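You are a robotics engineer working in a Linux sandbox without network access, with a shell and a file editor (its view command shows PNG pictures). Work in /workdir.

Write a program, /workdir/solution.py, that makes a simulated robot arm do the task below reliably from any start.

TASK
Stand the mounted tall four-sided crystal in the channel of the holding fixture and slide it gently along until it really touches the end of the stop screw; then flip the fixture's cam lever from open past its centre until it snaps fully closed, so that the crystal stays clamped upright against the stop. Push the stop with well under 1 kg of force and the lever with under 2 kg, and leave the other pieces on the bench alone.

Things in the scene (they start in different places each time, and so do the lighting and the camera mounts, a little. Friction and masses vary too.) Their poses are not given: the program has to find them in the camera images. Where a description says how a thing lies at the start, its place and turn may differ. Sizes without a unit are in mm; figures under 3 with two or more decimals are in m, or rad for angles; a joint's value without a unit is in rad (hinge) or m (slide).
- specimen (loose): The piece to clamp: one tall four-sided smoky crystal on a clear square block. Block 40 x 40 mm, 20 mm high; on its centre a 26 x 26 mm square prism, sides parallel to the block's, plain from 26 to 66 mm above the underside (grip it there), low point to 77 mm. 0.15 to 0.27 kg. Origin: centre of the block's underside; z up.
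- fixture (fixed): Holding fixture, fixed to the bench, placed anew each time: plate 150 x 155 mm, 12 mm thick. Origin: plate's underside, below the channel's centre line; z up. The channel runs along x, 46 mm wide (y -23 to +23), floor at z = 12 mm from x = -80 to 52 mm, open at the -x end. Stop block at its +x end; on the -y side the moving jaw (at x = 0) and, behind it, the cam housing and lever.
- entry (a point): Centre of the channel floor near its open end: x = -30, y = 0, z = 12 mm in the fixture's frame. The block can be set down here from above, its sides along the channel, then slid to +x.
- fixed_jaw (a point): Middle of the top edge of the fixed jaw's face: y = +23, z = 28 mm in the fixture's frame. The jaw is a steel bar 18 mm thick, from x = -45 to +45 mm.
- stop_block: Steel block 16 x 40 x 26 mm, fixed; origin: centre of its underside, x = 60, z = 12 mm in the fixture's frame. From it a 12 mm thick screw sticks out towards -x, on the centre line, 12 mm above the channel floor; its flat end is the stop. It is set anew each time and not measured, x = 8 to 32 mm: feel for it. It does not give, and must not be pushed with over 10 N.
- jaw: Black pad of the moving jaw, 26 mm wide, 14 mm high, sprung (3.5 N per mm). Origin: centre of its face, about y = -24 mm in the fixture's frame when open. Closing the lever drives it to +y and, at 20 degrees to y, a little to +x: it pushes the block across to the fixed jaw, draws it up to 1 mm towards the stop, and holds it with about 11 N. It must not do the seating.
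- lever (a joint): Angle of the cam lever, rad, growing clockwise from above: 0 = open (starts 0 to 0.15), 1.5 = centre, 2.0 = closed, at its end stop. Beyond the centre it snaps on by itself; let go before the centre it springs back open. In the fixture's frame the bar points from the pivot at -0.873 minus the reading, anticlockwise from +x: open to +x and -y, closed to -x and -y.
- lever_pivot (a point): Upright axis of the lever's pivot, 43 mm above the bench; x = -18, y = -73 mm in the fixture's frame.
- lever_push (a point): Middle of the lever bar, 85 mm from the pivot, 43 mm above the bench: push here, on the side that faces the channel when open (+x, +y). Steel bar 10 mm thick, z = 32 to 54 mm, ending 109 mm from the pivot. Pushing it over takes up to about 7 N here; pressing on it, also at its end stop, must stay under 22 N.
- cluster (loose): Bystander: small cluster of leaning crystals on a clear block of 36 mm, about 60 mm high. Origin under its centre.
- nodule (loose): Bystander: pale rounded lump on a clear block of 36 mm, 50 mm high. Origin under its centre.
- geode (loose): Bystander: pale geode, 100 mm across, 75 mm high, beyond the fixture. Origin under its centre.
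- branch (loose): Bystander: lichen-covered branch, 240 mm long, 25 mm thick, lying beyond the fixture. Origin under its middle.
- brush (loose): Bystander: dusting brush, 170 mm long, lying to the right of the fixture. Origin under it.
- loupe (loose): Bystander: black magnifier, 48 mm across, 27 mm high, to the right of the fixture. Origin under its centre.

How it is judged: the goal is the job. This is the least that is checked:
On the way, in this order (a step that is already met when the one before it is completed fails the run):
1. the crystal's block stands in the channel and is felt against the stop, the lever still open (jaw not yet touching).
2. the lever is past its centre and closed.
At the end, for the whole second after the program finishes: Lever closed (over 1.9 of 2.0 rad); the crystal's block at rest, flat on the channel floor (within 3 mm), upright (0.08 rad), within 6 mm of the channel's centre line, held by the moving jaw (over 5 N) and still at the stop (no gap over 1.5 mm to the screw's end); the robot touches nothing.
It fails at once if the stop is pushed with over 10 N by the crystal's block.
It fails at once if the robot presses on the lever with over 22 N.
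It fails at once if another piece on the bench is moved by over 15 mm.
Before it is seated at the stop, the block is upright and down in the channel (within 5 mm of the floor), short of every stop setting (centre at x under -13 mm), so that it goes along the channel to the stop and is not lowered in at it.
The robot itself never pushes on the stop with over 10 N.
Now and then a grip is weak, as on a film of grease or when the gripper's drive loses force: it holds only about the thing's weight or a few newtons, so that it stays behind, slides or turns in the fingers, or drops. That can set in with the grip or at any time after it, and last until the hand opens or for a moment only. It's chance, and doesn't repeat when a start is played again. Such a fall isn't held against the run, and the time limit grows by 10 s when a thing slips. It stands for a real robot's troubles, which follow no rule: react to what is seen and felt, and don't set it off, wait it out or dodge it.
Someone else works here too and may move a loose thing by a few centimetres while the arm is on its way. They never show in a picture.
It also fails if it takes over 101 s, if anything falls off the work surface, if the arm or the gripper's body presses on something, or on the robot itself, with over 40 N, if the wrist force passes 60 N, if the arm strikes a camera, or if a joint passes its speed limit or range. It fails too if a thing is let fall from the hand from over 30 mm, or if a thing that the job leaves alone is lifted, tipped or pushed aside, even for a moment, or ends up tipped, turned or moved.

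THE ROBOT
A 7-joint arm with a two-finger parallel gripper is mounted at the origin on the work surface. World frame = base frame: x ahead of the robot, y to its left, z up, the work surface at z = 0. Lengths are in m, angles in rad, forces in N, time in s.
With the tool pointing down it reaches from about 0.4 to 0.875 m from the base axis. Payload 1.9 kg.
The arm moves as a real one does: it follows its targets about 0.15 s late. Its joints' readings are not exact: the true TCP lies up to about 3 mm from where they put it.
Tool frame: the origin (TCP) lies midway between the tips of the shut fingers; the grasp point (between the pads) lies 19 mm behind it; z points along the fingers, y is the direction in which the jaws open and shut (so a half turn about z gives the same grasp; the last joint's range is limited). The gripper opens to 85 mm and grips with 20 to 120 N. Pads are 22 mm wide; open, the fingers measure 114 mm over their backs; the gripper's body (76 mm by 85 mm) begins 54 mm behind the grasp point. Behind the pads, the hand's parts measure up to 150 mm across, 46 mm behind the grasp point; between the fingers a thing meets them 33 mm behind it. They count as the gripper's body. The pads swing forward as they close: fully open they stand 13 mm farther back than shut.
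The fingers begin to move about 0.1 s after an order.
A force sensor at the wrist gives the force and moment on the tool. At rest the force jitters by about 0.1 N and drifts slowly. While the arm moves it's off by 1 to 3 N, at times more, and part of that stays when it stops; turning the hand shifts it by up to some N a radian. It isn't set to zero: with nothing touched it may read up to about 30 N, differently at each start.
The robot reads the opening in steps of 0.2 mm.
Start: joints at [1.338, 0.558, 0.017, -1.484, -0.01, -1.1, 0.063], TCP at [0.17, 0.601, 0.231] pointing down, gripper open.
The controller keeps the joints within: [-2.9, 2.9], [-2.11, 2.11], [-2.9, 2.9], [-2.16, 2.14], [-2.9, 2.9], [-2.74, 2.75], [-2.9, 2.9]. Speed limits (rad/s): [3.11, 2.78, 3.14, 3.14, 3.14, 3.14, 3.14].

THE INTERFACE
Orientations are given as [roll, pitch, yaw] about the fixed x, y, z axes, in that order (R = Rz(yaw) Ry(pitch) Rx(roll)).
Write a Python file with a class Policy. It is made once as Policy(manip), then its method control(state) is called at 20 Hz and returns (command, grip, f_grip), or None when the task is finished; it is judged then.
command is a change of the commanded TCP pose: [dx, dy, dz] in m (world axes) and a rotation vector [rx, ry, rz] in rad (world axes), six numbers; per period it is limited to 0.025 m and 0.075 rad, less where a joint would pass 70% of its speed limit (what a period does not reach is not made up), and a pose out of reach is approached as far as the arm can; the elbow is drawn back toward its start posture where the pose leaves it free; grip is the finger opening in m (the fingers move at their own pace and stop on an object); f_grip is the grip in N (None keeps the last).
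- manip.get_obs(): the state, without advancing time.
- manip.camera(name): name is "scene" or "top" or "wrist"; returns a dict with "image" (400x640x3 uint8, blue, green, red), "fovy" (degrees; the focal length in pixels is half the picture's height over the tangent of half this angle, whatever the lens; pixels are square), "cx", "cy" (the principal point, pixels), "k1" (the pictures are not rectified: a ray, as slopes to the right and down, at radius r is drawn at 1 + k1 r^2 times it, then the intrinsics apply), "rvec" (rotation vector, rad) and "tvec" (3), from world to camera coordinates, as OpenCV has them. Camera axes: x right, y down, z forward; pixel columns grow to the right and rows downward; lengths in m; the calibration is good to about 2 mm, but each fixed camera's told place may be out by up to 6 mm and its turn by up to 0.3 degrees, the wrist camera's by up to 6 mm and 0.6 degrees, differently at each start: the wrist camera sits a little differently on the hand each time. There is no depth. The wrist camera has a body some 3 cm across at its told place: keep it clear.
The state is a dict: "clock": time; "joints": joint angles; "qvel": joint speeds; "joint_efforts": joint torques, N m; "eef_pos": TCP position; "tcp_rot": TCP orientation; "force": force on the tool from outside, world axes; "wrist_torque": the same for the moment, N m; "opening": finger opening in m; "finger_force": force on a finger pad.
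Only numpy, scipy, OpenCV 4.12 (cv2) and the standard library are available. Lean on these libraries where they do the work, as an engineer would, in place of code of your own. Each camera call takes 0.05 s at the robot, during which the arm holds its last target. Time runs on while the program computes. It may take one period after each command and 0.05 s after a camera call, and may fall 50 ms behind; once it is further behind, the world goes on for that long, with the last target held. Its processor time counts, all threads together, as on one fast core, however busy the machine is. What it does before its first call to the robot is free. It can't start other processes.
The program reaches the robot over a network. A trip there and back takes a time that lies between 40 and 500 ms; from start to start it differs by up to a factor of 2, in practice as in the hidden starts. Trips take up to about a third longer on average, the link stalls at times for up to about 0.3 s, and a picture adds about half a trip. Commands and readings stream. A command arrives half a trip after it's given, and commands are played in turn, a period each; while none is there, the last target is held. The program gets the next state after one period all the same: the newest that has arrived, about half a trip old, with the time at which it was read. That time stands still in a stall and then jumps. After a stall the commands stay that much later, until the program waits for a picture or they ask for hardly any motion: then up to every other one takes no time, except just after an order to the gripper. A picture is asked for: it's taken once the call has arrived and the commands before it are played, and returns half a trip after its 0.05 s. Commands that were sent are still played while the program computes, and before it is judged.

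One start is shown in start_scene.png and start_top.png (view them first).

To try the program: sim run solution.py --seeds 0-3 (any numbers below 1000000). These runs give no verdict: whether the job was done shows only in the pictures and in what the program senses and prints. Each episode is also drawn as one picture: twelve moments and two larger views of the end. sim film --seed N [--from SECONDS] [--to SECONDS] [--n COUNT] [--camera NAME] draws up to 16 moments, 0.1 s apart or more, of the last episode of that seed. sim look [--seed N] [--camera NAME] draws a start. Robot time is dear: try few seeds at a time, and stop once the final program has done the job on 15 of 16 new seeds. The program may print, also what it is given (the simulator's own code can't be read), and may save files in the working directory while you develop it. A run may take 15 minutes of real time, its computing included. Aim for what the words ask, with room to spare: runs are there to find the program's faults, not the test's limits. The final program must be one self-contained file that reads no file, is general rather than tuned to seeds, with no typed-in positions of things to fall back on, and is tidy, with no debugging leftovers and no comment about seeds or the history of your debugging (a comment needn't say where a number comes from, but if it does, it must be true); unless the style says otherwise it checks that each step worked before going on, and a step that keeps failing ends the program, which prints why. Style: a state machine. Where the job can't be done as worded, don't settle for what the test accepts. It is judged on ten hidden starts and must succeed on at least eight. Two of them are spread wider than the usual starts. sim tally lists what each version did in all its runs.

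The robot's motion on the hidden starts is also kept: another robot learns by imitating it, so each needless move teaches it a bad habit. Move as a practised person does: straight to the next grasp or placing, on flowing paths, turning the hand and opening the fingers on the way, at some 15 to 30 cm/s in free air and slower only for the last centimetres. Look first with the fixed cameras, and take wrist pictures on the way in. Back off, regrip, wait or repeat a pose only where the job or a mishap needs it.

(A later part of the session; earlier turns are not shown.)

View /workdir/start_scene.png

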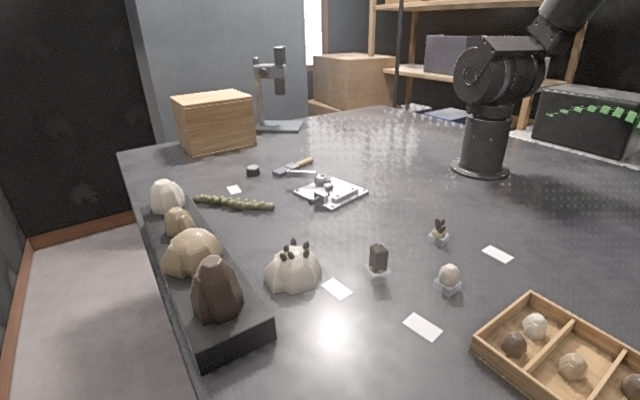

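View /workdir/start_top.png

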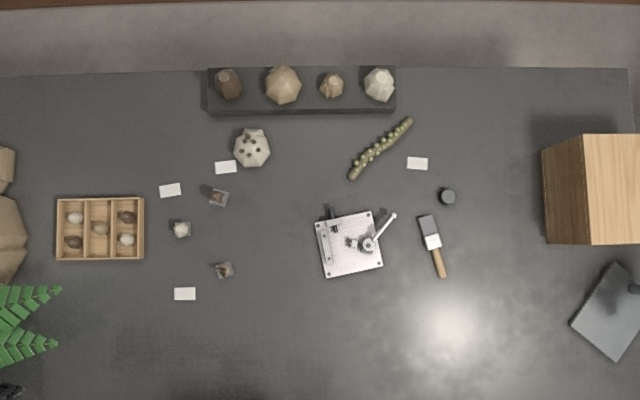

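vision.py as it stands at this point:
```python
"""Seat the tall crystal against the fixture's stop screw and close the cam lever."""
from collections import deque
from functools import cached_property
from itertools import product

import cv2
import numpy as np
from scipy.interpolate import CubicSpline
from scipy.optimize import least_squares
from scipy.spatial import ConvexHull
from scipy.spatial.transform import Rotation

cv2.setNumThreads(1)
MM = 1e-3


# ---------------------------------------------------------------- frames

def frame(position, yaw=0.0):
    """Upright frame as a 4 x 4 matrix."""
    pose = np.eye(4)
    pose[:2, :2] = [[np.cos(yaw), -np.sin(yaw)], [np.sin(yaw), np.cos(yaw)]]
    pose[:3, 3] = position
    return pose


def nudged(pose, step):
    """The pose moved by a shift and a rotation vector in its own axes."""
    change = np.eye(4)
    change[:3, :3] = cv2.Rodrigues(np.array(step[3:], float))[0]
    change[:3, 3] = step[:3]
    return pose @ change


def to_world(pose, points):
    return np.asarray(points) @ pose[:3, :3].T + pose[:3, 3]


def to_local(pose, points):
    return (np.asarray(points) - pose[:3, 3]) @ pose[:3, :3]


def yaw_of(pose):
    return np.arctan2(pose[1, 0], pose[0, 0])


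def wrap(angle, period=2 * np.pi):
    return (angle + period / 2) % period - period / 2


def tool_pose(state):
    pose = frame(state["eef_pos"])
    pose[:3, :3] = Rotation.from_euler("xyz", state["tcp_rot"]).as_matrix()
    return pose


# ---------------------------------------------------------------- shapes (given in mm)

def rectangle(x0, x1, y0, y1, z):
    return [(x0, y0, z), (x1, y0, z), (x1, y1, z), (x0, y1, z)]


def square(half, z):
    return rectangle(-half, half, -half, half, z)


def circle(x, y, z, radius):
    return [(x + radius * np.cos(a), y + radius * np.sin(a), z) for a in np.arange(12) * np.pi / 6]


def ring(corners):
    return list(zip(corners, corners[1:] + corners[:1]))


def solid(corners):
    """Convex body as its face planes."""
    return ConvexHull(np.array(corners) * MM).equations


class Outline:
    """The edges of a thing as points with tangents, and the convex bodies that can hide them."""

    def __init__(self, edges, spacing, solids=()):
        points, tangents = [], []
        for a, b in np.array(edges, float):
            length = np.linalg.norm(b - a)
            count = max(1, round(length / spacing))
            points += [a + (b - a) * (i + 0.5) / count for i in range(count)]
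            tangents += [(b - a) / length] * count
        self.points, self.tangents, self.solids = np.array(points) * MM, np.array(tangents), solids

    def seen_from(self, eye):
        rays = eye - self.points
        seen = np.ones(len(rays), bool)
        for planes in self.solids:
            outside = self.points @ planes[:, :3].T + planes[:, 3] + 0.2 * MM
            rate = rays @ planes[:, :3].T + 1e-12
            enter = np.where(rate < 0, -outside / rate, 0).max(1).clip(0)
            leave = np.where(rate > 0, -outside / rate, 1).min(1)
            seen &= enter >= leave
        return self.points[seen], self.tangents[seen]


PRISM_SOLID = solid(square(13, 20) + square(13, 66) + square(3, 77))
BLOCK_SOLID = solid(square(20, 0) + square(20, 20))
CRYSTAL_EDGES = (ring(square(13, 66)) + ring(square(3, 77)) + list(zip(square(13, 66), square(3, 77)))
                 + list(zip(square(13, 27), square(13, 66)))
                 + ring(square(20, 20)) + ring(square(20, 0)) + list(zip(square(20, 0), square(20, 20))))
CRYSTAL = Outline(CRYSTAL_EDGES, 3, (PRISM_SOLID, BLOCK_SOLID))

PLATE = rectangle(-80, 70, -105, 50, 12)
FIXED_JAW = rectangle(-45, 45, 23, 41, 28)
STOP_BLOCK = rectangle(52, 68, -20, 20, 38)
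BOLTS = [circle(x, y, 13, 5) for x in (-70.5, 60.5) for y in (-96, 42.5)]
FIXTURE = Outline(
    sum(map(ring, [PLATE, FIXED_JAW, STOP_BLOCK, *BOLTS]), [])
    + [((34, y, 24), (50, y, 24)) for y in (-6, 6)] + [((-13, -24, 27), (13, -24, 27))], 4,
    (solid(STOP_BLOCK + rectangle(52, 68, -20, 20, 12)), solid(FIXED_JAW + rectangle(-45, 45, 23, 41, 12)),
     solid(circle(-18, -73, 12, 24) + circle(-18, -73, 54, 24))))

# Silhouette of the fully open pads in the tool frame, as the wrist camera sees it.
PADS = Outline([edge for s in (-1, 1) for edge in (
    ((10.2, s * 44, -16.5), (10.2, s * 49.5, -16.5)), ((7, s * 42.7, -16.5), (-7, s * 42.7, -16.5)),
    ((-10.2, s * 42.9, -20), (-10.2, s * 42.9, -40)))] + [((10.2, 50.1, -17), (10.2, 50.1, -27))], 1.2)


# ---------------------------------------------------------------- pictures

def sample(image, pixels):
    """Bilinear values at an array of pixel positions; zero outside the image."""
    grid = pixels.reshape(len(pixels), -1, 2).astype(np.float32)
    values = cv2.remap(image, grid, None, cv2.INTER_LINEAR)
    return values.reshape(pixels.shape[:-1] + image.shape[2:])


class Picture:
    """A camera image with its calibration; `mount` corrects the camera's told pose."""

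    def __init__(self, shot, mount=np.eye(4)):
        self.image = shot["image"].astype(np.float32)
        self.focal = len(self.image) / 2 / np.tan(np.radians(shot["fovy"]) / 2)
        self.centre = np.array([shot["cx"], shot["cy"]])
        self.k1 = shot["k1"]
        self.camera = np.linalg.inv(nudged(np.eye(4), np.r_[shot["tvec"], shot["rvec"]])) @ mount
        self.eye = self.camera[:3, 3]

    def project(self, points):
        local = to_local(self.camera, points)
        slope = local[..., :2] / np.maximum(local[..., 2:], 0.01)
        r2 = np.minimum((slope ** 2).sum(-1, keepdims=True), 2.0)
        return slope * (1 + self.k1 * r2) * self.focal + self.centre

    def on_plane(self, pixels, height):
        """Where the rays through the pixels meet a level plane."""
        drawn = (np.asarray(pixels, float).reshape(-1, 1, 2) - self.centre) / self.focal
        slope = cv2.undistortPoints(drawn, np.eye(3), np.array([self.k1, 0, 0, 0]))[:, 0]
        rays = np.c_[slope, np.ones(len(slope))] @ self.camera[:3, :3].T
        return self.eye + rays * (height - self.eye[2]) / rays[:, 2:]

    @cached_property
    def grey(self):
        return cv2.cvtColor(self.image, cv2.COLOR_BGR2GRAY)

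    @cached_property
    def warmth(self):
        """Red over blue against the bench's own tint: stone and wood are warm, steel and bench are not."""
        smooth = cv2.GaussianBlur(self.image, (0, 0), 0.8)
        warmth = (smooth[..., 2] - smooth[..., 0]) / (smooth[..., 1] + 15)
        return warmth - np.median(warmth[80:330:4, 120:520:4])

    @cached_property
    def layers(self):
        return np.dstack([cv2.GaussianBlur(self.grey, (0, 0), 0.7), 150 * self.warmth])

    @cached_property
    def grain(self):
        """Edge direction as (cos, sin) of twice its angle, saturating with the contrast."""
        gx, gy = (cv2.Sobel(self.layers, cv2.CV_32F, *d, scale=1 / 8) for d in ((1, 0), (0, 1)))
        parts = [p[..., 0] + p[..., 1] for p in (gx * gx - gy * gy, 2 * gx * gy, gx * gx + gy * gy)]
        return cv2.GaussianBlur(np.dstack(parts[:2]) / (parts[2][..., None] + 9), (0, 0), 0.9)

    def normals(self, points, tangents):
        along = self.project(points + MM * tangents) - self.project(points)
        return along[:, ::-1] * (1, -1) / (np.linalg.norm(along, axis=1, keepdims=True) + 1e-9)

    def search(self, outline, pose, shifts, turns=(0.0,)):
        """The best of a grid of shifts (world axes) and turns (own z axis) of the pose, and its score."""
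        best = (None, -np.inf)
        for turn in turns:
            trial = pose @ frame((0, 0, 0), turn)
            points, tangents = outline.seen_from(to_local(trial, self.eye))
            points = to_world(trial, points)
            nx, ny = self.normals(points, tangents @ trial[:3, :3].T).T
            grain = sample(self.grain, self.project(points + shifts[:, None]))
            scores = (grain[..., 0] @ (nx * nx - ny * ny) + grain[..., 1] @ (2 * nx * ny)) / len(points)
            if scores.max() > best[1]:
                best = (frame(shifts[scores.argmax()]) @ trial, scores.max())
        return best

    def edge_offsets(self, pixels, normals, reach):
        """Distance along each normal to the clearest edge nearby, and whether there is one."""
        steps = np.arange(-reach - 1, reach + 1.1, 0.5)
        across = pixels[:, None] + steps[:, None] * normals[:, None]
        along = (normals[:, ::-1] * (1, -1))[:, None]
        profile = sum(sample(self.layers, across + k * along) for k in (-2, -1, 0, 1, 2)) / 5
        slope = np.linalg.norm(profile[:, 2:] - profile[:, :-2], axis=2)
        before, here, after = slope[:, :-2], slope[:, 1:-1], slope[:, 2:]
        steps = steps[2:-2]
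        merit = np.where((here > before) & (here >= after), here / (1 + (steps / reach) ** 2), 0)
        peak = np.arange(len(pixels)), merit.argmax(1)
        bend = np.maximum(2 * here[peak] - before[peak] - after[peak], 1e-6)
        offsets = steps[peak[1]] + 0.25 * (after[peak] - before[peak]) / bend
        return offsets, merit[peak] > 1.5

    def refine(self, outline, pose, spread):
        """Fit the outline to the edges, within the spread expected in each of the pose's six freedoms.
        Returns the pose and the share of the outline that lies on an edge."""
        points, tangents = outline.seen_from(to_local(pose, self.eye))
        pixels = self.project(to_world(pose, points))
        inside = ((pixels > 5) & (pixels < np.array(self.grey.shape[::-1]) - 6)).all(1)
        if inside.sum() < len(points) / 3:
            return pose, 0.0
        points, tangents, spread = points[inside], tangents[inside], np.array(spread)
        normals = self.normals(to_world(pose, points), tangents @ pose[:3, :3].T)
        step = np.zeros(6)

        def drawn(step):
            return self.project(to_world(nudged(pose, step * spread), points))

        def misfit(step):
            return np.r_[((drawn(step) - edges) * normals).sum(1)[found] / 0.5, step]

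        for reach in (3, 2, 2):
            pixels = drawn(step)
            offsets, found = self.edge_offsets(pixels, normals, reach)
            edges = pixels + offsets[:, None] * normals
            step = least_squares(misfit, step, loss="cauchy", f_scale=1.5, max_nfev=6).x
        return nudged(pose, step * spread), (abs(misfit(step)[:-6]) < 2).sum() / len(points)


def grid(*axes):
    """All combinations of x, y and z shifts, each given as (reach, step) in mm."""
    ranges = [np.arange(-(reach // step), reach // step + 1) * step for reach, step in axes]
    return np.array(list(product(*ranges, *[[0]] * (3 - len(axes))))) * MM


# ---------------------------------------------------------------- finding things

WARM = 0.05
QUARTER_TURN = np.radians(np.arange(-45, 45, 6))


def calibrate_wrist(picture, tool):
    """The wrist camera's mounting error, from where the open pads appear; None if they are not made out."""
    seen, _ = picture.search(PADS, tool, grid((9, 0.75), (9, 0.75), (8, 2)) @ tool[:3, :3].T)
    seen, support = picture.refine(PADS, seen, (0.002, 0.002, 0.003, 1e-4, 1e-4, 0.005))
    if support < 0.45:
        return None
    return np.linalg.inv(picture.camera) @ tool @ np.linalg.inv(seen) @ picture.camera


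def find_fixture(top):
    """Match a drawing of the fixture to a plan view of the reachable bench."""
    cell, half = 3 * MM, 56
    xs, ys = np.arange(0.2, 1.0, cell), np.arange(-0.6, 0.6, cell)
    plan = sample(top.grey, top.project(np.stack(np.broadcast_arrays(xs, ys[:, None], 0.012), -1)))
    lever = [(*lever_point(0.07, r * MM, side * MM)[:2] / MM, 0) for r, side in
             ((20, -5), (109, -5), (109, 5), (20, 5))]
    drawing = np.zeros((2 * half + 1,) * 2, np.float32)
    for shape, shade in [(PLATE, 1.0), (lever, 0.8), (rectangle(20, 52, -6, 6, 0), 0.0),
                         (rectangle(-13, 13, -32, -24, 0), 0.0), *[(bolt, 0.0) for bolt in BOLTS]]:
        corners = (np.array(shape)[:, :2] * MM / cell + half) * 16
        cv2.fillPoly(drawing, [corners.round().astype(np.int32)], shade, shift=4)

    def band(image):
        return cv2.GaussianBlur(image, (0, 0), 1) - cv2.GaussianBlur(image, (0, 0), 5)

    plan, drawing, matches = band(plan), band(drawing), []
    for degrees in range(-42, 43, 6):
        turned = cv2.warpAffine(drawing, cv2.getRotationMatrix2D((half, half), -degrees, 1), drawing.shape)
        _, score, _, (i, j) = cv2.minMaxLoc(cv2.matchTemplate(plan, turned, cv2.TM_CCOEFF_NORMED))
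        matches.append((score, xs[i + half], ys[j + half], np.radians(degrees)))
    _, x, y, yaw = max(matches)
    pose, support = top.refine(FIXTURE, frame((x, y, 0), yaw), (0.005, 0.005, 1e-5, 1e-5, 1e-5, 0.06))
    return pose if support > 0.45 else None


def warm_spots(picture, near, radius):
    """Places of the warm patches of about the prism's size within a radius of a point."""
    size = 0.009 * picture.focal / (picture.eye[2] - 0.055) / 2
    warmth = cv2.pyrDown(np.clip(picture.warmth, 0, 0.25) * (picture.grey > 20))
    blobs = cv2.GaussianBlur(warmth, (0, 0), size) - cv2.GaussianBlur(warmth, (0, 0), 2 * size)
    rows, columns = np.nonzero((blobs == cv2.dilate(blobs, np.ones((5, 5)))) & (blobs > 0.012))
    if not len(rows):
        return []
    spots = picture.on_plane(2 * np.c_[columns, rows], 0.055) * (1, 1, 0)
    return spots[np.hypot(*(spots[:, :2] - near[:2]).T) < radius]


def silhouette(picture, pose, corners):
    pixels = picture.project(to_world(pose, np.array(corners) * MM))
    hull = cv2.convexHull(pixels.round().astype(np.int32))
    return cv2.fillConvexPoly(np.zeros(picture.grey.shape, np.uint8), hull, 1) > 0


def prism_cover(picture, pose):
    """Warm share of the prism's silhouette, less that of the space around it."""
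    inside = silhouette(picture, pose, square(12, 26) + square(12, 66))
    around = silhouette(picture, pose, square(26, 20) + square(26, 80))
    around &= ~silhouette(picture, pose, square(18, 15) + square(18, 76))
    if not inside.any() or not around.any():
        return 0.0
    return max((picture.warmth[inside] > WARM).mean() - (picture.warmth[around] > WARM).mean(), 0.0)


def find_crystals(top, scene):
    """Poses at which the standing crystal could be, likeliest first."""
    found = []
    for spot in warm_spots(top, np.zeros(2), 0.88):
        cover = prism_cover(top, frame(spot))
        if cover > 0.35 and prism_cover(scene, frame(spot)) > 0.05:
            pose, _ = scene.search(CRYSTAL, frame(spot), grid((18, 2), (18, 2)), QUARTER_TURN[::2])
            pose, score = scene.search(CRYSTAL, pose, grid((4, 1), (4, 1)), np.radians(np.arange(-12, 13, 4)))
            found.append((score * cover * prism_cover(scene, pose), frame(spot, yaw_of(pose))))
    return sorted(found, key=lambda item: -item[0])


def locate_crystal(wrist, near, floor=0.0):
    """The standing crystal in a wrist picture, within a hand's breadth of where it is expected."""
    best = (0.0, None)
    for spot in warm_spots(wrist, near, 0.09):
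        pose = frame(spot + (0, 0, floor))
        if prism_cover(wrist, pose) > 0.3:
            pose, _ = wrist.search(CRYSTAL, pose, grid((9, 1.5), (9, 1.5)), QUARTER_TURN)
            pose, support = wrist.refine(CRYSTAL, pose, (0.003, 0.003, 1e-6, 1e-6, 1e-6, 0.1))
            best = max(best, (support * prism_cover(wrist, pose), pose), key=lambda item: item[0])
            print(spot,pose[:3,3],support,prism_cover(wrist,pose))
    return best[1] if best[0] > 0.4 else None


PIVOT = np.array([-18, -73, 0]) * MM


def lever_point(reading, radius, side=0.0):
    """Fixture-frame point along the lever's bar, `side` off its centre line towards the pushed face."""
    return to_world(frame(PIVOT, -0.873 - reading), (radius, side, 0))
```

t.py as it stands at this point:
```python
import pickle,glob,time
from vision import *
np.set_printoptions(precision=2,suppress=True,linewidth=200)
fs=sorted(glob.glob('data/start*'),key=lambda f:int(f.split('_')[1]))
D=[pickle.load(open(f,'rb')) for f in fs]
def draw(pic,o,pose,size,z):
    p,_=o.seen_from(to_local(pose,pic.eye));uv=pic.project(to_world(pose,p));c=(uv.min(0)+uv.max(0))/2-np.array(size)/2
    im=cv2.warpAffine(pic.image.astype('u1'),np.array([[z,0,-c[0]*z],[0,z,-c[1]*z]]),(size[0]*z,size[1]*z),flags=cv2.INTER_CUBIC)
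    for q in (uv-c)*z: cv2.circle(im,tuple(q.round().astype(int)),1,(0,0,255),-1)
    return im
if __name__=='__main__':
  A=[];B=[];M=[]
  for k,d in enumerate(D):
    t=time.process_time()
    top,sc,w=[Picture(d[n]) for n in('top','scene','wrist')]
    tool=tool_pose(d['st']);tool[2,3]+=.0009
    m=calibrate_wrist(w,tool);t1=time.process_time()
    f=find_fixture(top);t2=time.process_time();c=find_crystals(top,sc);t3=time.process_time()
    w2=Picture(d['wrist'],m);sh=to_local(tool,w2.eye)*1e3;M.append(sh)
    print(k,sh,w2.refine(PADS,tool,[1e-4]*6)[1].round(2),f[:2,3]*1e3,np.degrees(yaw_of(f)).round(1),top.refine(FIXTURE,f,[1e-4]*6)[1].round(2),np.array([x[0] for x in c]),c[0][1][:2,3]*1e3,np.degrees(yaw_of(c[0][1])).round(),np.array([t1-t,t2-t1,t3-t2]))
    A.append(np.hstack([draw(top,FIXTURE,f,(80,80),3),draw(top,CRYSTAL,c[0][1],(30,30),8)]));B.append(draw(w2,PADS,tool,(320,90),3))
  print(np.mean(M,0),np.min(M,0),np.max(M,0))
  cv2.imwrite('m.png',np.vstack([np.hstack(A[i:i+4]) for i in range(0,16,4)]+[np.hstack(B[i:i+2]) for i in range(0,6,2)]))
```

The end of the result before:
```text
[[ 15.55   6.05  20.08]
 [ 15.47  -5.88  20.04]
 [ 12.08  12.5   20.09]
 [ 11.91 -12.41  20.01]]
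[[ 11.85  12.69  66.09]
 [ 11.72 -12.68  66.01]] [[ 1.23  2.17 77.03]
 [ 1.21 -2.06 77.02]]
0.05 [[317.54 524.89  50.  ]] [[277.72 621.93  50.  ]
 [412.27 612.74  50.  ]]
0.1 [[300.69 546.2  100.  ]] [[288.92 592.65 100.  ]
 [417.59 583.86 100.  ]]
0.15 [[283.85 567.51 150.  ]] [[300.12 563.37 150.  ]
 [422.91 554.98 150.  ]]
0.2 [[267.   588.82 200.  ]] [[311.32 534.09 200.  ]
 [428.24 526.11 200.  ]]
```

```bash
cd /workdir; python3 - <<'E'
s=open('vision.py').read()
s=s.replace("from scipy.interpolate import CubicSpline\n","")
s=s.replace("from collections import deque","from collections import Counter, deque")
a=s.index('PRISM_SOLID =');b=s.index('PLATE =')
s=s[:a]+'''def turned(edge, quarters):
    return to_world(frame((0, 0, 0), quarters * np.pi / 2), edge)


RIM, APEX = square(12.7, 66.3), square(2.6, 77)
CRYSTAL = Outline(
    ring(RIM) + ring(APEX) + list(zip(RIM, APEX)) + list(zip(square(12.7, 22), RIM))
    + [turned([(15.5, -6, 20), (15.5, 6, 20)], i) for i in range(4)]  # the collar at the prism's foot
    + ring(square(19.8, 19.8)) + ring(square(19.8, 0)) + list(zip(square(19.8, 0), square(19.8, 20))), 3,
    (solid(square(12.7, 20) + RIM + APEX), solid(square(19.8, 0) + square(19.8, 19.8))))

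'''+s[b:]
s=s.replace("turned = cv2.warpAffine","template = cv2.warpAffine").replace("matchTemplate(plan, turned","matchTemplate(plan, template")
a=s.index('PIVOT =');piv=s[a:];s=s[:a]
s=s.replace("# Silhouette of the fully","""PIVOT = np.array([-18, -73, 0]) * MM
LEVER = Outline([((30, y, 54), (96, y, 54)) for y in (-5, 5)] + [((30, y, 32), (96, y, 32)) for y in (-5, 5)],
                3, (solid(rectangle(20, 109, -5, 5, 32) + rectangle(20, 109, -5, 5, 54)),))


def lever_frame(reading):
    \"\"\"The lever in the fixture's frame: x along the bar, y towards the face that is pushed.\"\"\"
    return frame(PIVOT, -0.873 - reading)


# Silhouette of the fully""")
s=s.replace("""    lever = [(*lever_point(0.07, r * MM, side * MM)[:2] / MM, 0) for r, side in
             ((20, -5), (109, -5), (109, 5), (20, 5))]
""","""    lever = to_world(lever_frame(0.07), np.array(rectangle(20, 109, -5, 5, 0)) * MM) / MM
""")
a=s.index('def silhouette');
s=s[:a]+'''def silhouette(picture, pose, corners, origin=(0, 0), shape=None):
    """Mask of a convex body, in the whole picture or in a window of it."""
    pixels = picture.project(to_world(pose, np.array(corners) * MM)) - origin
    hull = cv2.convexHull(pixels.round().astype(np.int32))
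    return cv2.fillConvexPoly(np.zeros(shape or picture.grey.shape, np.uint8), hull, 1) > 0


def prism_cover(picture, pose):
    """Warm share of the prism's silhouette, less that of the space around it."""
    prism, gap, space = (square(12, 26) + square(12, 66), square(18, 15) + square(18, 76),
                         square(26, 15) + square(26, 80))
    pixels = picture.project(to_world(pose, np.array(space) * MM)).clip(0).astype(int)
    (left, top), (right, bottom) = pixels.min(0), pixels.max(0)
    warm = picture.warmth[top:bottom, left:right] > WARM
    if not warm.size:
        return 0.0
    prism, gap, space = (silhouette(picture, pose, c, (left, top), warm.shape) for c in (prism, gap, space))
    return max((warm & prism).sum() / (prism.sum() + 1) - (warm & space & ~gap).sum() / ((space & ~gap).sum() + 1), 0)


def find_crystal(top, scene):
    """The standing crystal's rough pose, or None: placed from above and told from its neighbours from the side."""
    spots = [(prism_cover(top, frame(spot)), spot) for spot in warm_spots(top, np.zeros(2), 0.88)]
    spots = [(cover * prism_cover(scene, frame(spot)) ** 0.5, spot) for cover, spot in spots if cover > 0.2]
    best, likeness = None, 0.12
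    for _, spot in sorted(spots, key=lambda item: -item[0])[:4]:
        pose, _ = scene.search(CRYSTAL, frame(spot), grid((18, 2), (18, 2)), QUARTER_TURN[::2])
        pose, score = scene.search(CRYSTAL, pose, grid((3, 1), (3, 1)), np.radians(np.arange(-9, 10, 3)))
        score *= prism_cover(scene, pose) * prism_cover(top, frame(spot))
        note("candidate", spot, score)
        if score > likeness:
            best, likeness = frame(spot, yaw_of(pose)), score
    return best


def locate_crystal(wrist, near, floors):
    """The crystal's pose from the wrist, or None; `floors(spot)` gives the heights it could stand at."""
    spots = [(prism_cover(wrist, frame(spot)), spot) for spot in warm_spots(wrist, near, 0.12)]
    best, likeness = None, 0.35
    for _, spot in sorted(spots, key=lambda item: -item[0])[:3]:
        for floor in floors(spot):
            roof = wrist.on_plane(wrist.project(spot + (0, 0, 0.055)), floor + 0.055)[0]
            pose = frame((*roof[:2], floor))
            pose, _ = wrist.search(CRYSTAL, pose, grid((10.5, 1.5), (7.5, 1.5)), QUARTER_TURN)
            pose, support = wrist.refine(CRYSTAL, pose, (0.003, 0.003, FIXED, FIXED, FIXED, 0.1))
            score = support * prism_cover(wrist, pose) ** 0.5 if support > 0.55 else 0
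            note("sighted", pose[:3, 3], support, score)
            if score > likeness:
                best, likeness = pose, score
        if likeness > 0.65:
            break
    return best


def locate_fixture(wrist, rough):
    pose, _ = wrist.search(FIXTURE, rough, grid((18, 1.5), (18, 1.5)), (-0.012, 0, 0.012))
    pose, support = wrist.refine(FIXTURE, pose, (0.003, 0.003, 0.004, FIXED, FIXED, 0.02))
    note("fixture", pose[:3, 3], rough[:3, 3], support)
    return pose if support > 0.4 else None


def locate_held(wrist, expected):
    """The gripped crystal, which may have slid or swung between the pads; None if it is not made out."""
    spread = (0.002, 0.0005, 0.002, FIXED, 0.03, FIXED)
    pose, support = wrist.refine(CRYSTAL, expected, spread)
    shift = to_local(expected, pose[:3, 3])
    note("held", shift * 1e3, np.degrees(lean(pose)), support)
    if support > 0.6 and np.linalg.norm(shift) < 1.5 * MM:
        return pose
    grip = frame((0, 0, 0.05))
    shifts = grid((8, 1), (0, 1), (16, 2)) @ expected[:3, :3].T - (0, 0, 0.012)
    trials = [wrist.search(CRYSTAL, nudged(expected @ grip, (0, 0, 0, 0, swing, 0)) @ np.linalg.inv(grip), shifts)
              for swing in np.radians(np.arange(-21, 22, 3))]
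    slipped, better = wrist.refine(CRYSTAL, max(trials, key=lambda item: item[1])[0], spread)
    note("held2", to_local(expected, slipped[:3, 3]) * 1e3, np.degrees(lean(slipped)), better)
    if better > support + 0.05:
        pose, support = slipped, better
    return pose if support > 0.45 else None


def stop_range(wrist, fixture):
    """Between which fixture x the end of the dark screw lies; its whole travel if the picture is unclear."""
    xs, around = np.arange(6, 34.1, 0.1), np.linspace(-1.1, 1.1, 15)
    rim = np.stack(np.broadcast_arrays(xs[:, None], 6 * np.sin(around), 24 + 6 * np.cos(around)), -1)
    on, off = (sample(wrist.grey, wrist.project(to_world(fixture, (rim + (dx, 0, 0)) * MM))) for dx in (0.6, -0.6))
    contrast = np.mean((off - on) / (off + on + 20), axis=1)
    clear = xs[contrast > 0.6 * contrast.max()]
    note("stop", xs[contrast.argmax()], contrast.max(), clear.min(), clear.max(), np.sort(contrast[abs(xs - xs[contrast.argmax()]) > 2])[-1])
    if contrast.max() < 0.1:
        return 8 * MM, 32 * MM
    return (clear.min() + 0.5) * MM, (clear.max() - 0.5) * MM


def read_lever(wrist, fixture):
    """The lever's angle, or None if it is not made out."""
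    scores = [(wrist.search(LEVER, fixture @ lever_frame(reading), np.zeros((1, 3)))[1], reading)
              for reading in np.arange(-0.05, 2.1, 0.01)]
    score, reading = max(scores)
    note("lever", reading, score)
    return reading if score > 0.25 else None


def find_obstacles(picture, crystal):
    """Bench positions of the warm things in the picture other than the crystal."""
    warm = (picture.warmth > WARM) & (picture.grey > 40)
    warm &= ~silhouette(picture, crystal, square(27, 0) + square(22, 80))
    size = max(3, round(0.008 * picture.focal / picture.eye[2]))
    warm = cv2.morphologyEx(warm.astype(np.uint8), cv2.MORPH_OPEN, np.ones((size, size)))
    rows, columns = np.nonzero(warm[::size, ::size])
    return picture.on_plane(size * np.c_[columns, rows], 0.04) if len(rows) else np.empty((0, 3))


def clearance(points, a, b):
    """Least distance in plan from the points to the stretch from a to b."""
    offsets, along = points[:, :2] - a[:2], b[:2] - a[:2]
    share = np.clip(offsets @ along / (along @ along + 1e-12), 0, 1)
    return np.linalg.norm(offsets - share[:, None] * along, axis=1).min(initial=1.0)


'''
s=s.replace("WARM = 0.05\n","WARM = 0.05  # warmth above which a pixel is stone or wood\nFIXED = 1e-6  # spread of a freedom that a fit must leave alone\n")
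s=s.replace("(0.002, 0.002, 0.003, 1e-4, 1e-4, 0.005)","(0.002, 0.002, 0.003, FIXED, FIXED, 0.005)").replace("(0.005, 0.005, 1e-5, 1e-5, 1e-5, 0.06)","(0.005, 0.005, FIXED, FIXED, FIXED, 0.06)")
s=s.replace('''def wrap(''','''def lean(pose):
    """Angle between the pose's z axis and the vertical."""
    return np.arccos(min(pose[2, 2], 1.0))


def wrap(''')
s+='''# ---------------------------------------------------------------- the job

PERIOD = 0.05
TRAVEL, NEAR, SLIDE, TURN = 0.27, 0.13, 0.03, 1.2  # m/s in free air, near things, in the channel; rad/s
FLOOR = 0.012            # the channel's floor above the bench
ENTRY = np.array([-0.030, -0.0005, FLOOR])  # midway between the jaws
HALF_BLOCK = 0.020
GRASP_HEIGHT = 0.035     # fingertips above the block's underside
LOOK_HEIGHT = 0.105      # fingertips above the block's underside for the picture before a grasp
HOVER_HEIGHT = 0.052     # the carried block's underside above the bench ...
CROWDED_HEIGHT = 0.080   # ... and where a bystander is near the way
OPENING = 0.050
GRIP_FORCE = 50.0
SENSOR_TO_STOP = 0.20    # from the wrist sensor down to where the block meets the screw
TRIES = 5


class Failure(Exception):
    """The job cannot go on."""


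class Policy:
    """State machine. A state is a generator of motion commands that returns the next state."""

    def __init__(self, manip):
        self.manip = manip
        self.state = None
        self.recent = deque(maxlen=3)  # the latest distinct readings
        self.fresh = True              # whether a new reading has come this period
        self.target = None             # commanded x, y, z and yaw of the hand, which points down
        self.grip = 0.085
        self.delay = None              # from giving a command to reading its effect
        self.mount = np.eye(4)         # the wrist camera's true pose in its told one
        self.camera_to_tool = None
        self.fixture = self.crystal = self.obstacles = None
        self.held = None               # the crystal's pose in the tool frame
        self.unloaded = None           # force and moment readings with nothing touched
        self.stop = None               # bounds on the screw's end, fixture x
        self.entered = False           # whether the block has been set down at the entry
        self.felt = False              # whether the block was felt against the stop
        self.machine = self.run()

    def control(self, state):
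        self.read(state)
        command = next(self.machine, None)
        return None if command is None else (command, self.grip, GRIP_FORCE)

    def run(self):
        step, visits, trouble = self.survey, Counter(), None
        try:
            while step:
                visits[step] += 1
                if visits[step] > TRIES:
                    raise Failure(f"'{step.__name__}' was tried {TRIES} times; last trouble: {trouble}")
                note("STATE", step.__name__, self.state["clock"])
                step, problem = yield from step()
                if problem:
                    trouble = problem
                    print(f"{self.state['clock']:.1f} s: {problem}")
            print("Done: the crystal is clamped against the stop.")
        except Failure as failure:
            print(f"Stopped: {failure}.")

    # ------------------------------------------------------------ sensing

    def read(self, state):
        self.fresh = self.state is None or state["clock"] > self.state["clock"]
        if self.fresh:
            self.state = state
            self.recent.append(np.r_[state["force"], state["wrist_torque"]])

    def look(self, camera="wrist"):
        shot = self.manip.camera(camera)
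        self.read(self.manip.get_obs())
        return Picture(shot, self.mount) if camera == "wrist" else Picture(shot)

    def tare(self):
        self.unloaded = np.mean(self.recent, axis=0)

    def load(self):
        return np.mean(self.recent, axis=0) - self.unloaded

    def push(self):
        """Force of the block along the channel, taken from the moment, which is the quieter reading."""
        return self.load()[3:] @ self.fixture[:3, 1] / SENSOR_TO_STOP

    def holding(self):
        return 0.0235 < self.state["opening"] < 0.029

    def block(self):
        """Where the held block's underside is, in the fixture's frame."""
        return to_local(self.fixture, (tool_pose(self.state) @ self.held)[:3, 3])

    def on_fixture(self, point):
        x, y, _ = to_local(self.fixture, point)
        return -0.09 < x < 0.08 and -0.115 < y < 0.06

    def floors(self, spot):
        return [self.fixture[2, 3] + z for z in (FLOOR, 0.028)] if self.on_fixture(spot) else [0.0]

    # ------------------------------------------------------------ moving

    def advance(self, change):
        self.target = self.target + change
        return np.r_[change[:3], 0, 0, change[3]]

    def move(self, *legs, until=None, ease=9):
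        """Flow through legs of (x, y, z and yaw; speed), with corners and ends rounded over `ease` periods.
        Returns whether `until` cut it short."""
        path = [self.target]
        for goal, speed in legs:
            way = goal - path[-1]
            periods = int(max(np.linalg.norm(way[:3]) / speed, abs(way[3]) / TURN) / PERIOD) + 1
            path += list(np.linspace(path[-1], goal, periods + 1)[1:])
        window = np.hanning(ease + 2)[1:-1]
        for change in np.transpose([np.convolve(axis, window / window.sum()) for axis in np.diff(path, axis=0).T]):
            if until and until():
                return True
            yield self.advance(change)
        return False

    def creep(self, direction, distance, overrun, until):
        """Feel along a direction, so slowly that the hand runs on by only `overrun` before a touch is read.
        Returns whether `until` came true."""
        step = overrun / self.delay * PERIOD
        while distance > 0:
            if until():
                return True
            size = step if self.fresh else 0.0
            distance -= size
            yield self.advance(np.r_[direction, 0] * size)
        return (yield from self.wait(self.delay, until))

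    def wait(self, seconds, until=None):
        end = self.state["clock"] + seconds
        while self.state["clock"] < end:
            if until and until():
                return True
            yield np.zeros(6)
        return False

    def above(self, pose, height, yaw):
        return np.r_[pose[:3, 3] + (0, 0, height), yaw]

    def placing(self, point):
        """The hand's target that puts the held block at a point of the fixture, square to the channel."""
        yaw = yaw_of(self.fixture)
        tool = frame((0, 0, 0), yaw) @ np.diag([1, -1, -1, 1])
        return np.r_[to_world(self.fixture, point) - to_world(tool, self.held[:3, 3]), yaw]

    def grasp_yaw(self):
        """Of the ways to take the prism, one with room for the fingers and little turning."""
        ahead, centre = yaw_of(self.fixture), self.crystal[:3, 3]
        cam = to_world(self.fixture, np.array(circle(-18, -73, 0, 24)) * MM)
        obstacles = np.r_[self.obstacles, cam]

        def cost(yaw):
            span = 0.04 * frame(centre, yaw)[:3, 1]
            cramped = max(0.024 - clearance(obstacles, centre - span, centre + span), 0)
            return 400 * cramped + abs(yaw - self.target[3]) + 1.3 * abs(yaw - ahead)

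        nearest = ahead + wrap(yaw_of(self.crystal) - ahead, np.pi / 2)
        return min(nearest + np.array([-1, 0, 1]) * np.pi / 2, key=cost)

    # ------------------------------------------------------------ states

    def survey(self):
        """Find the fixture and the crystal with the fixed cameras, and calibrate the wrist camera."""
        top = self.look("top")
        start = self.state["clock"]
        scene, wrist = self.look("scene"), self.look()
        trip = ((self.state["clock"] - start) / 2 - PERIOD) / 1.5
        self.delay = np.clip(trip, 0.1, 0.6) + 0.23
        tool = tool_pose(self.state)
        self.target = np.r_[tool[:3, 3], yaw_of(tool)]
        mount = calibrate_wrist(wrist, tool)
        self.fixture, self.crystal = find_fixture(top), find_crystal(top, scene)
        note("delay", self.delay)
        for name, found in (("fingers", mount), ("fixture", self.fixture), ("crystal", self.crystal)):
            if found is None:
                yield from self.wait(0.2)
                return self.survey, f"cannot make out the {name}"
        self.mount = mount
        self.camera_to_tool = np.linalg.inv(wrist.camera @ mount) @ tool
        self.obstacles = find_obstacles(top, self.crystal)
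        return self.approach, None

    def approach(self):
        """Go over the crystal and take its exact pose from the wrist."""
        self.grip = OPENING
        yield from self.move((self.above(self.crystal, LOOK_HEIGHT, self.grasp_yaw()), TRAVEL))
        wrist = self.look()
        crystal = locate_crystal(wrist, self.crystal[:3, 3], self.floors)
        if crystal is None:
            return self.search, "the crystal is not standing where it was seen"
        note("moved", (crystal - self.crystal)[:3, 3] * 1e3, np.degrees(wrap(yaw_of(crystal) - yaw_of(self.crystal), np.pi / 2)))
        self.crystal = crystal
        kept = np.hypot(*(self.obstacles - crystal[:3, 3])[:, :2].T) > 0.03
        self.obstacles = np.r_[self.obstacles[kept], find_obstacles(wrist, crystal)]
        return self.grasp, None

    def search(self):
        """Look for a crystal that has been lost: from higher up, then with the fixed cameras."""
        self.grip = OPENING
        yield from self.wait(0.2)
        yield from self.move((np.r_[self.target[:2], 0.19, self.target[3]], NEAR))
        crystal = locate_crystal(self.look(), self.crystal[:3, 3], self.floors)
        if crystal is None:
            aside = self.target[:2] * 0.42 / np.hypot(*self.target[:2])
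            yield from self.move((np.r_[aside, 0.25, self.target[3]], TRAVEL))
            crystal = find_crystal(self.look("top"), self.look("scene"))
        if crystal is None:
            raise Failure("the crystal is nowhere to be seen standing")
        self.crystal = crystal
        return self.approach, None

    def grasp(self):
        """Come down around the prism and close on it."""
        yaw = self.grasp_yaw()
        goal = self.above(self.crystal, GRASP_HEIGHT, yaw)
        offset = np.linalg.norm((goal - self.target)[:2]) + 0.03 * abs(yaw - self.target[3])
        legs = [(goal, NEAR)]
        if self.target[2] > goal[2] + 0.045 or offset > 0.012:
            legs = [(goal + (0, 0, 0.055, 0), NEAR), (goal + (0, 0, 0.008, 0), NEAR), (goal, SLIDE)]
        self.tare()
        if (yield from self.move(*legs, until=lambda: self.load()[2] > 12, ease=7)):
            return self.search, "the fingers met something on the way down"
        self.grip = 0.0
        yield from self.wait(self.delay + 0.7, lambda: self.state["finger_force"] > 0.6 * GRIP_FORCE)
        note("grip", self.state["opening"], self.state["finger_force"])
        if not self.holding():
            return self.search, "the fingers did not close on the prism"
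        offset = to_local(tool_pose(self.state), self.crystal[:3, 3])
        self.held = frame(offset * (1, 0, 1)) @ np.diag([1, -1, -1, 1])
        x, y, z = self.block()
        if self.entered and -0.06 < x < 0.016 and abs(y) < 0.006 and abs(z - FLOOR) < 0.004:
            return self.slide, None
        return self.carry, None

    def carry(self):
        """Lift the crystal and take it over the channel's entry."""
        goal = self.placing((*ENTRY[:2], HOVER_HEIGHT))
        lift = np.r_[self.target[:2], max(goal[2], self.target[2] + 0.045), self.target[3]]
        if clearance(self.obstacles, lift, goal) < 0.055:
            lift[2] = max(lift[2], goal[2] + CROWDED_HEIGHT - HOVER_HEIGHT)
        over = np.r_[goal[:2], lift[2], goal[3]]
        note("carry", lift, clearance(self.obstacles, lift, goal))
        legs = [(lift, 0.16), (over, TRAVEL)] + [(goal, NEAR)] * int(lift[2] > goal[2])
        if (yield from self.move(*legs, until=self.lost)):
            return self.search, "the crystal slipped out of the fingers"
        return self.align, None

    def lost(self):
        """Whether the fingers are empty; as long as they are not, keeps track of the crystal's place."""
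        if self.holding():
            self.crystal = frame(self.state["eef_pos"] * (1, 1, 0), self.state["tcp_rot"][2])
        return self.state["opening"] < 0.02

    def align(self):
        """Measure the fixture, the stop and the crystal's place in the hand, all in one wrist picture."""
        wrist = self.look()
        if self.lost():
            return self.search, "the crystal slipped out of the fingers"
        tool = wrist.camera @ self.camera_to_tool
        fixture, crystal = locate_fixture(wrist, self.fixture), locate_held(wrist, tool @ self.held)
        if fixture is None or crystal is None:
            yield from self.wait(0.2)
            return self.align, "cannot make out the fixture and the crystal in the hand"
        self.fixture, self.stop = fixture, stop_range(wrist, fixture)
        held = np.linalg.inv(tool) @ crystal
        if np.linalg.norm((held - self.held)[:3, 3]) > 1.5 * MM:
            self.held = held
        return self.set_down, None

    def set_down(self):
        """Lower the block between the jaws until it is felt on the floor."""
        swing = lean(tool_pose(self.state) @ self.held)
        down = self.placing(ENTRY + (0, 0, HALF_BLOCK * np.sin(swing)))
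        legs = [(down + (0, 0, rise, 0), speed) for rise, speed in ((0.024, 0.08), (0.007, 0.08), (0.002, 0.015))]
        yield from self.wait(0.05)
        self.tare()
        touched = yield from self.move(*legs, until=lambda: self.load()[2] > 6 or self.lost(), ease=7)
        touched = touched or (yield from self.creep((0, 0, -1), 0.006, 0.0009,
                                                    lambda: self.load()[2] > 2.8 or self.lost()))
        note("floor", touched, self.block() * 1e3, self.load())
        self.felt = False
        if self.lost():
            return self.search, "the crystal slipped out of the fingers"
        if self.block()[2] > FLOOR + 0.009:
            yield from self.move((self.placing((*ENTRY[:2], HOVER_HEIGHT)), NEAR))
            return self.align, "the block met something above the channel's floor"
        self.entered = True
        if not touched or swing > 0.04:
            return self.release, "the crystal has shifted in the fingers"
        return self.slide, None

    def slide(self):
        """Take the weight off the floor, run along the channel and feel the last bit to the stop."""
        along = self.fixture[:3, 0]
        near, far = np.array(self.stop) - HALF_BLOCK
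        height = self.state["eef_pos"][2] + 0.6 * MM
        goal = self.placing((near - 2.5 * MM, ENTRY[1], FLOOR))
        start = self.placing((min(self.block()[0], near - 7 * MM), ENTRY[1], FLOOR))
        goal[2] = start[2] = height
        self.felt = False
        yield from self.move((start, SLIDE), ease=2)
        if (yield from self.move((goal, SLIDE), until=lambda: self.push() > 6 and self.load()[2] < 8 or self.lost())):
            return self.release, "the block was held up in the channel"
        drag = np.inf

        def touching():
            nonlocal drag
            drag = min(drag, self.push())
            return self.push() > min(drag + threshold, 4.5)

        for threshold in (1.2, 2.0):
            left = (self.placing((far + 3 * MM, ENTRY[1], FLOOR)) - self.target)[:3] @ along
            if not (yield from self.creep(along, left, 0.45 * MM, touching)):
                break
            if not (yield from self.wait(self.delay, lambda: self.push() > drag + 2.2)) and self.push() < drag + 1.8:
                continue
            self.felt = True
            break
        note("stop felt", self.felt, self.block() * 1e3, near * 1e3, self.push(), drag, self.load())
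        return self.release, None if self.felt else "the stop was not felt"

    def release(self):
        """Let go, and see whether the block stands at the stop."""
        expected = frame(to_world(self.fixture, (*self.block()[:2], FLOOR)), yaw_of(self.fixture))
        self.grip = OPENING
        for _ in range(6):
            yield np.zeros(6)
        wrist = self.look()
        pose, _ = wrist.search(CRYSTAL, expected, grid((9, 0.75), (4.5, 0.75)), np.radians((-6, -3, 0, 3, 6)))
        pose, support = wrist.refine(CRYSTAL, pose, (0.002, 0.002, FIXED, FIXED, FIXED, 0.05))
        gap = self.stop[0] - HALF_BLOCK - to_local(self.fixture, pose[:3, 3])[0]
        note("released", to_local(self.fixture, pose[:3, 3]) * 1e3, np.degrees(yaw_of(pose) - yaw_of(self.fixture)), support, gap * 1e3)
        if support < 0.45:
            self.crystal = expected
            return self.search, "the crystal is not standing in the channel"
        self.crystal = pose
        if self.felt and gap < 1.3 * MM:
            return self.flip, None
        return self.grasp, f"the block stands {gap / MM:.1f} mm short of the stop" if self.felt else None

    def flip(self):
        """Rise, drop in behind the lever with the fingers shut, sweep it past its centre and leave upwards."""
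        def beside(reading, side, height):
            return np.r_[to_world(self.fixture @ lever_frame(reading), (0.083, side, height)), self.target[3]]

        def watch():
            if self.target[2] > clear[2] - 0.006:
                self.grip = 0.0
            return np.linalg.norm(self.load()[:3]) > 16

        clear = np.r_[self.target[:2], max(self.fixture[2, 3] + 0.107, self.target[2]), self.target[3]]
        legs = [(clear, 0.18), (beside(0, 0.034, 0.085), TRAVEL), (beside(0, 0.032, 0.037), NEAR)]
        legs += [(beside(reading, 0.018, 0.037), 0.1) for reading in np.linspace(0, 1.8, 10)]
        legs += [(beside(1.78, 0.018, 0.075), 0.16), (beside(1.45, 0.018, 0.135), 0.2)]
        self.tare()
        if (yield from self.move(*legs, until=watch)):
            yield from self.move((np.r_[self.state["eef_pos"], self.target[3]], TRAVEL), (legs[-1][0], NEAR), ease=1)
            return self.check, "the lever resisted"
        return self.check, None

    def check(self):
        """See that the lever has snapped shut with the crystal still at the stop."""
        wrist = self.look()
        reading = read_lever(wrist, self.fixture)
        yield np.zeros(6)
        if reading is None or reading < 1.9:
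            return self.flip, "the lever is not closed"
        pose, _ = wrist.search(CRYSTAL, self.crystal, grid((6, 0.75), (6, 0.75)))
        pose, support = wrist.refine(CRYSTAL, pose, (0.002, 0.002, FIXED, FIXED, FIXED, 0.05))
        x, y, _ = to_local(self.fixture, pose[:3, 3])
        note("final", x * 1e3, y * 1e3, (self.stop[0] - HALF_BLOCK - x) * 1e3, support)
        if support < 0.35 or self.stop[0] - HALF_BLOCK - x > 2.5 * MM:
            raise Failure("the lever is closed, but the crystal is not seen at the stop")
        return None, None
'''
open('work.py','w').write(s)
E
cat > dev_tail.py <<'E'

import pickle, os
np.set_printoptions(precision=3,suppress=True,linewidth=200)
def note(*a):
    print('  .',*[round(float(x),3) if isinstance(x,(float,np.floating)) else x for x in a])
_P=Policy
class Tap:
    def __init__(s,m,pol): s.m=m;s.pol=pol
    def get_obs(s): return s.m.get_obs()
    def camera(s,n):
        d=s.m.camera(n);s.pol.pics.append(dict(d,name=n,st=s.m.get_obs()));return d
class Policy(_P):
    def __init__(s,m):
        s.pics=[];s.log=[];super().__init__(Tap(m,s))
    def control(s,st):
        r=super().control(st)
        s.log.append((st,s.target.copy(),s.grip,s.machine.gi_frame.f_locals['step'].__name__ if s.machine.gi_frame else ''))
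        if r is None:
            pk=lambda n:max([((x[0]['wrist_torque']-s.log[0][0]['wrist_torque'])@s.fixture[:3,1]/.2,x[0]['clock']) for x in s.log if x[3] in n] or [0])
            name='%d_%d'%tuple(s.fixture[:2,3]*1e3)
            pickle.dump(dict(pics=s.pics,log=s.log,fx=s.fixture,mount=s.mount,c2t=s.camera_to_tool,held=s.held,stop=s.stop),open(f'/workdir/data/run_{name}.pkl','wb'))
            sl=[x[0] for x in s.log if x[3] in('slide','release')];ref=[x[0] for x in s.log if x[3]=='set_down']
            if sl and ref: print('  . file',name,'peak push',max((x['wrist_torque']-ref[0]['wrist_torque'])@s.fixture[:3,1]/.2 for x in sl[15:]).round(1),'floor',max((x['force']-ref[0]['force'])[2] for x in sl).round(1))
        return r
E
cat > mk.sh <<'E'
cat work.py dev_tail.py > dev.py
grep -v '^ *note(' work.py > solution.py
E
sh mk.sh; cat > t7.py <<'E'
import pickle,glob,time
from dev import *
fs=sorted(glob.glob('data/start*'),key=lambda f:int(f.split('_')[1]))
for f in fs:
    d=pickle.load(open(f,'rb'));t=time.process_time();top=Picture(d['top'])
    c=find_crystal(top,Picture(d['scene']));o=find_obstacles(top,c);print(c[:2,3],np.degrees(yaw_of(c)),time.process_time()-t,clearance(o,c[:3,3],c[:3,3]))
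E
python3 t7.py
```

```text
  . candidate [0.634 0.322 0.   ] 0.376
  . candidate [0.511 0.336 0.   ] 0.106
  . candidate [0.505 0.216 0.   ] 0.049
  . candidate [ 0.697 -0.242  0.   ] 0.007
[0.634 0.322] -18.0 0.1952021399999999 0.07145450807460614
  . candidate [0.62  0.359 0.   ] 0.393
  . candidate [0.585 0.184 0.   ] 0.08
  . candidate [0.48 0.19 0.  ] 0.062
  . candidate [ 0.458 -0.371  0.   ] 0.003
[0.62  0.359] 18.0 0.18111024900000006 0.04052540229505648
  . candidate [0.621 0.083 0.   ] 0.384
  . candidate [0.448 0.157 0.   ] 0.097
  . candidate [0.498 0.283 0.   ] 0.077
  . candidate [0.752 0.176 0.   ] 0.044
[0.621 0.083] 9.000000000000002 0.18884428500000006 0.11545662946033537
  . candidate [0.509 0.241 0.   ] 0.326
  . candidate [0.62  0.223 0.   ] 0.029
  . candidate [0.513 0.321 0.   ] 0.044
  . candidate [ 0.475 -0.402  0.   ] 0.001
[0.509 0.241] 9.0 0.17804098699999993 0.07396132499925111
  . candidate [0.531 0.28  0.   ] 0.414
  . candidate [0.486 0.172 0.   ] 0.08
  . candidate [0.799 0.161 0.   ] 0.044
  . candidate [ 0.452 -0.395  0.   ] 0.006
[0.531 0.28 ] -18.0 0.176040046 0.07171567613466433
  . candidate [0.624 0.306 0.   ] 0.495
  . candidate [0.421 0.147 0.   ] 0.104
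  . candidate [0.602 0.213 0.   ] 0.07
  . candidate [ 0.452 -0.403  0.   ] 0.007
[0.624 0.306] 11.999999999999998 0.18164249900000007 0.07652541603688051
  . candidate [0.567 0.21  0.   ] 0.393
  . candidate [0.645 0.203 0.   ] 0.031
  . candidate [0.417 0.214 0.   ] 0.1
  . candidate [0.768 0.156 0.   ] 0.044
[0.567 0.21 ] 23.999999999999996 0.17564800500000022 0.06935782593271578
  . candidate [0.62  0.155 0.   ] 0.388
  . candidate [ 0.456 -0.408  0.   ] 0.023
  . candidate [0.561 0.301 0.   ] 0.076
  . candidate [0.48  0.163 0.   ] 0.065
[0.62  0.155] 26.999999999999996 0.18913537500000022 0.09143260458699771
  . candidate [0.65  0.309 0.   ] 0.364
  . candidate [0.461 0.172 0.   ] 0.007
  . candidate [0.479 0.302 0.   ] 0.058
  . candidate [ 0.431 -0.391  0.   ] 0.0
[0.65  0.309] 41.99999999999999 0.20311329600000017 0.08151641690185112
  . candidate [0.51  0.279 0.   ] 0.435
  . candidate [0.507 0.169 0.   ] 0.109
  . candidate [0.608 0.22  0.   ] 0.04
  . candidate [0.782 0.149 0.   ] 0.088
[0.51  0.279] 35.99999999999999 0.19241389799999986 0.09448381093466099
  . candidate [0.46 0.35 0.  ] 0.427
  . candidate [0.596 0.184 0.   ] 0.094
  . candidate [ 0.456 -0.363  0.   ] 0.05
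  . candidate [0.481 0.159 0.   ] 0.062
[0.46 0.35] -9.0 0.1850340319999999 0.050614120515199236
  . candidate [0.36  0.235 0.   ] 0.374
  . candidate [0.602 0.224 0.   ] 0.014
  . candidate [0.539 0.332 0.   ] 0.135
  . candidate [0.776 0.164 0.   ] 0.045
[0.36  0.235] -41.99999999999999 0.19290060799999997 0.18914318826273444
  . candidate [0.533 0.114 0.   ] 0.34
  . candidate [0.528 0.327 0.   ] 0.098
  . candidate [0.618 0.151 0.   ] 0.004
  . candidate [0.741 0.152 0.   ] 0.028
[0.533 0.114] 39.0 0.19146529799999978 0.07804809358246506
  . candidate [0.442 0.316 0.   ] 0.352
  . candidate [0.594 0.221 0.   ] 0.103
  . candidate [ 0.509 -0.394  0.   ] 0.02
  . candidate [0.526 0.3   0.   ] 0.062
[0.442 0.316] 26.999999999999996 0.17026381999999973 0.07030432380146022
  . candidate [0.525 0.124 0.   ] 0.387
  . candidate [0.456 0.185 0.   ] 0.061
  . candidate [0.561 0.34  0.   ] 0.076
  . candidate [ 0.504 -0.664  0.   ] 0.0
[0.525 0.124] -24.000000000000004 0.18415737200000004 0.076029684103094
  . candidate [0.399 0.212 0.   ] 0.4
  . candidate [0.56  0.286 0.   ] 0.07
  . candidate [0.599 0.159 0.   ] 0.084
  . candidate [0.737 0.147 0.   ] 0.017
[0.399 0.212] -3.0 0.18541131300000036 0.16189906338136112
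```

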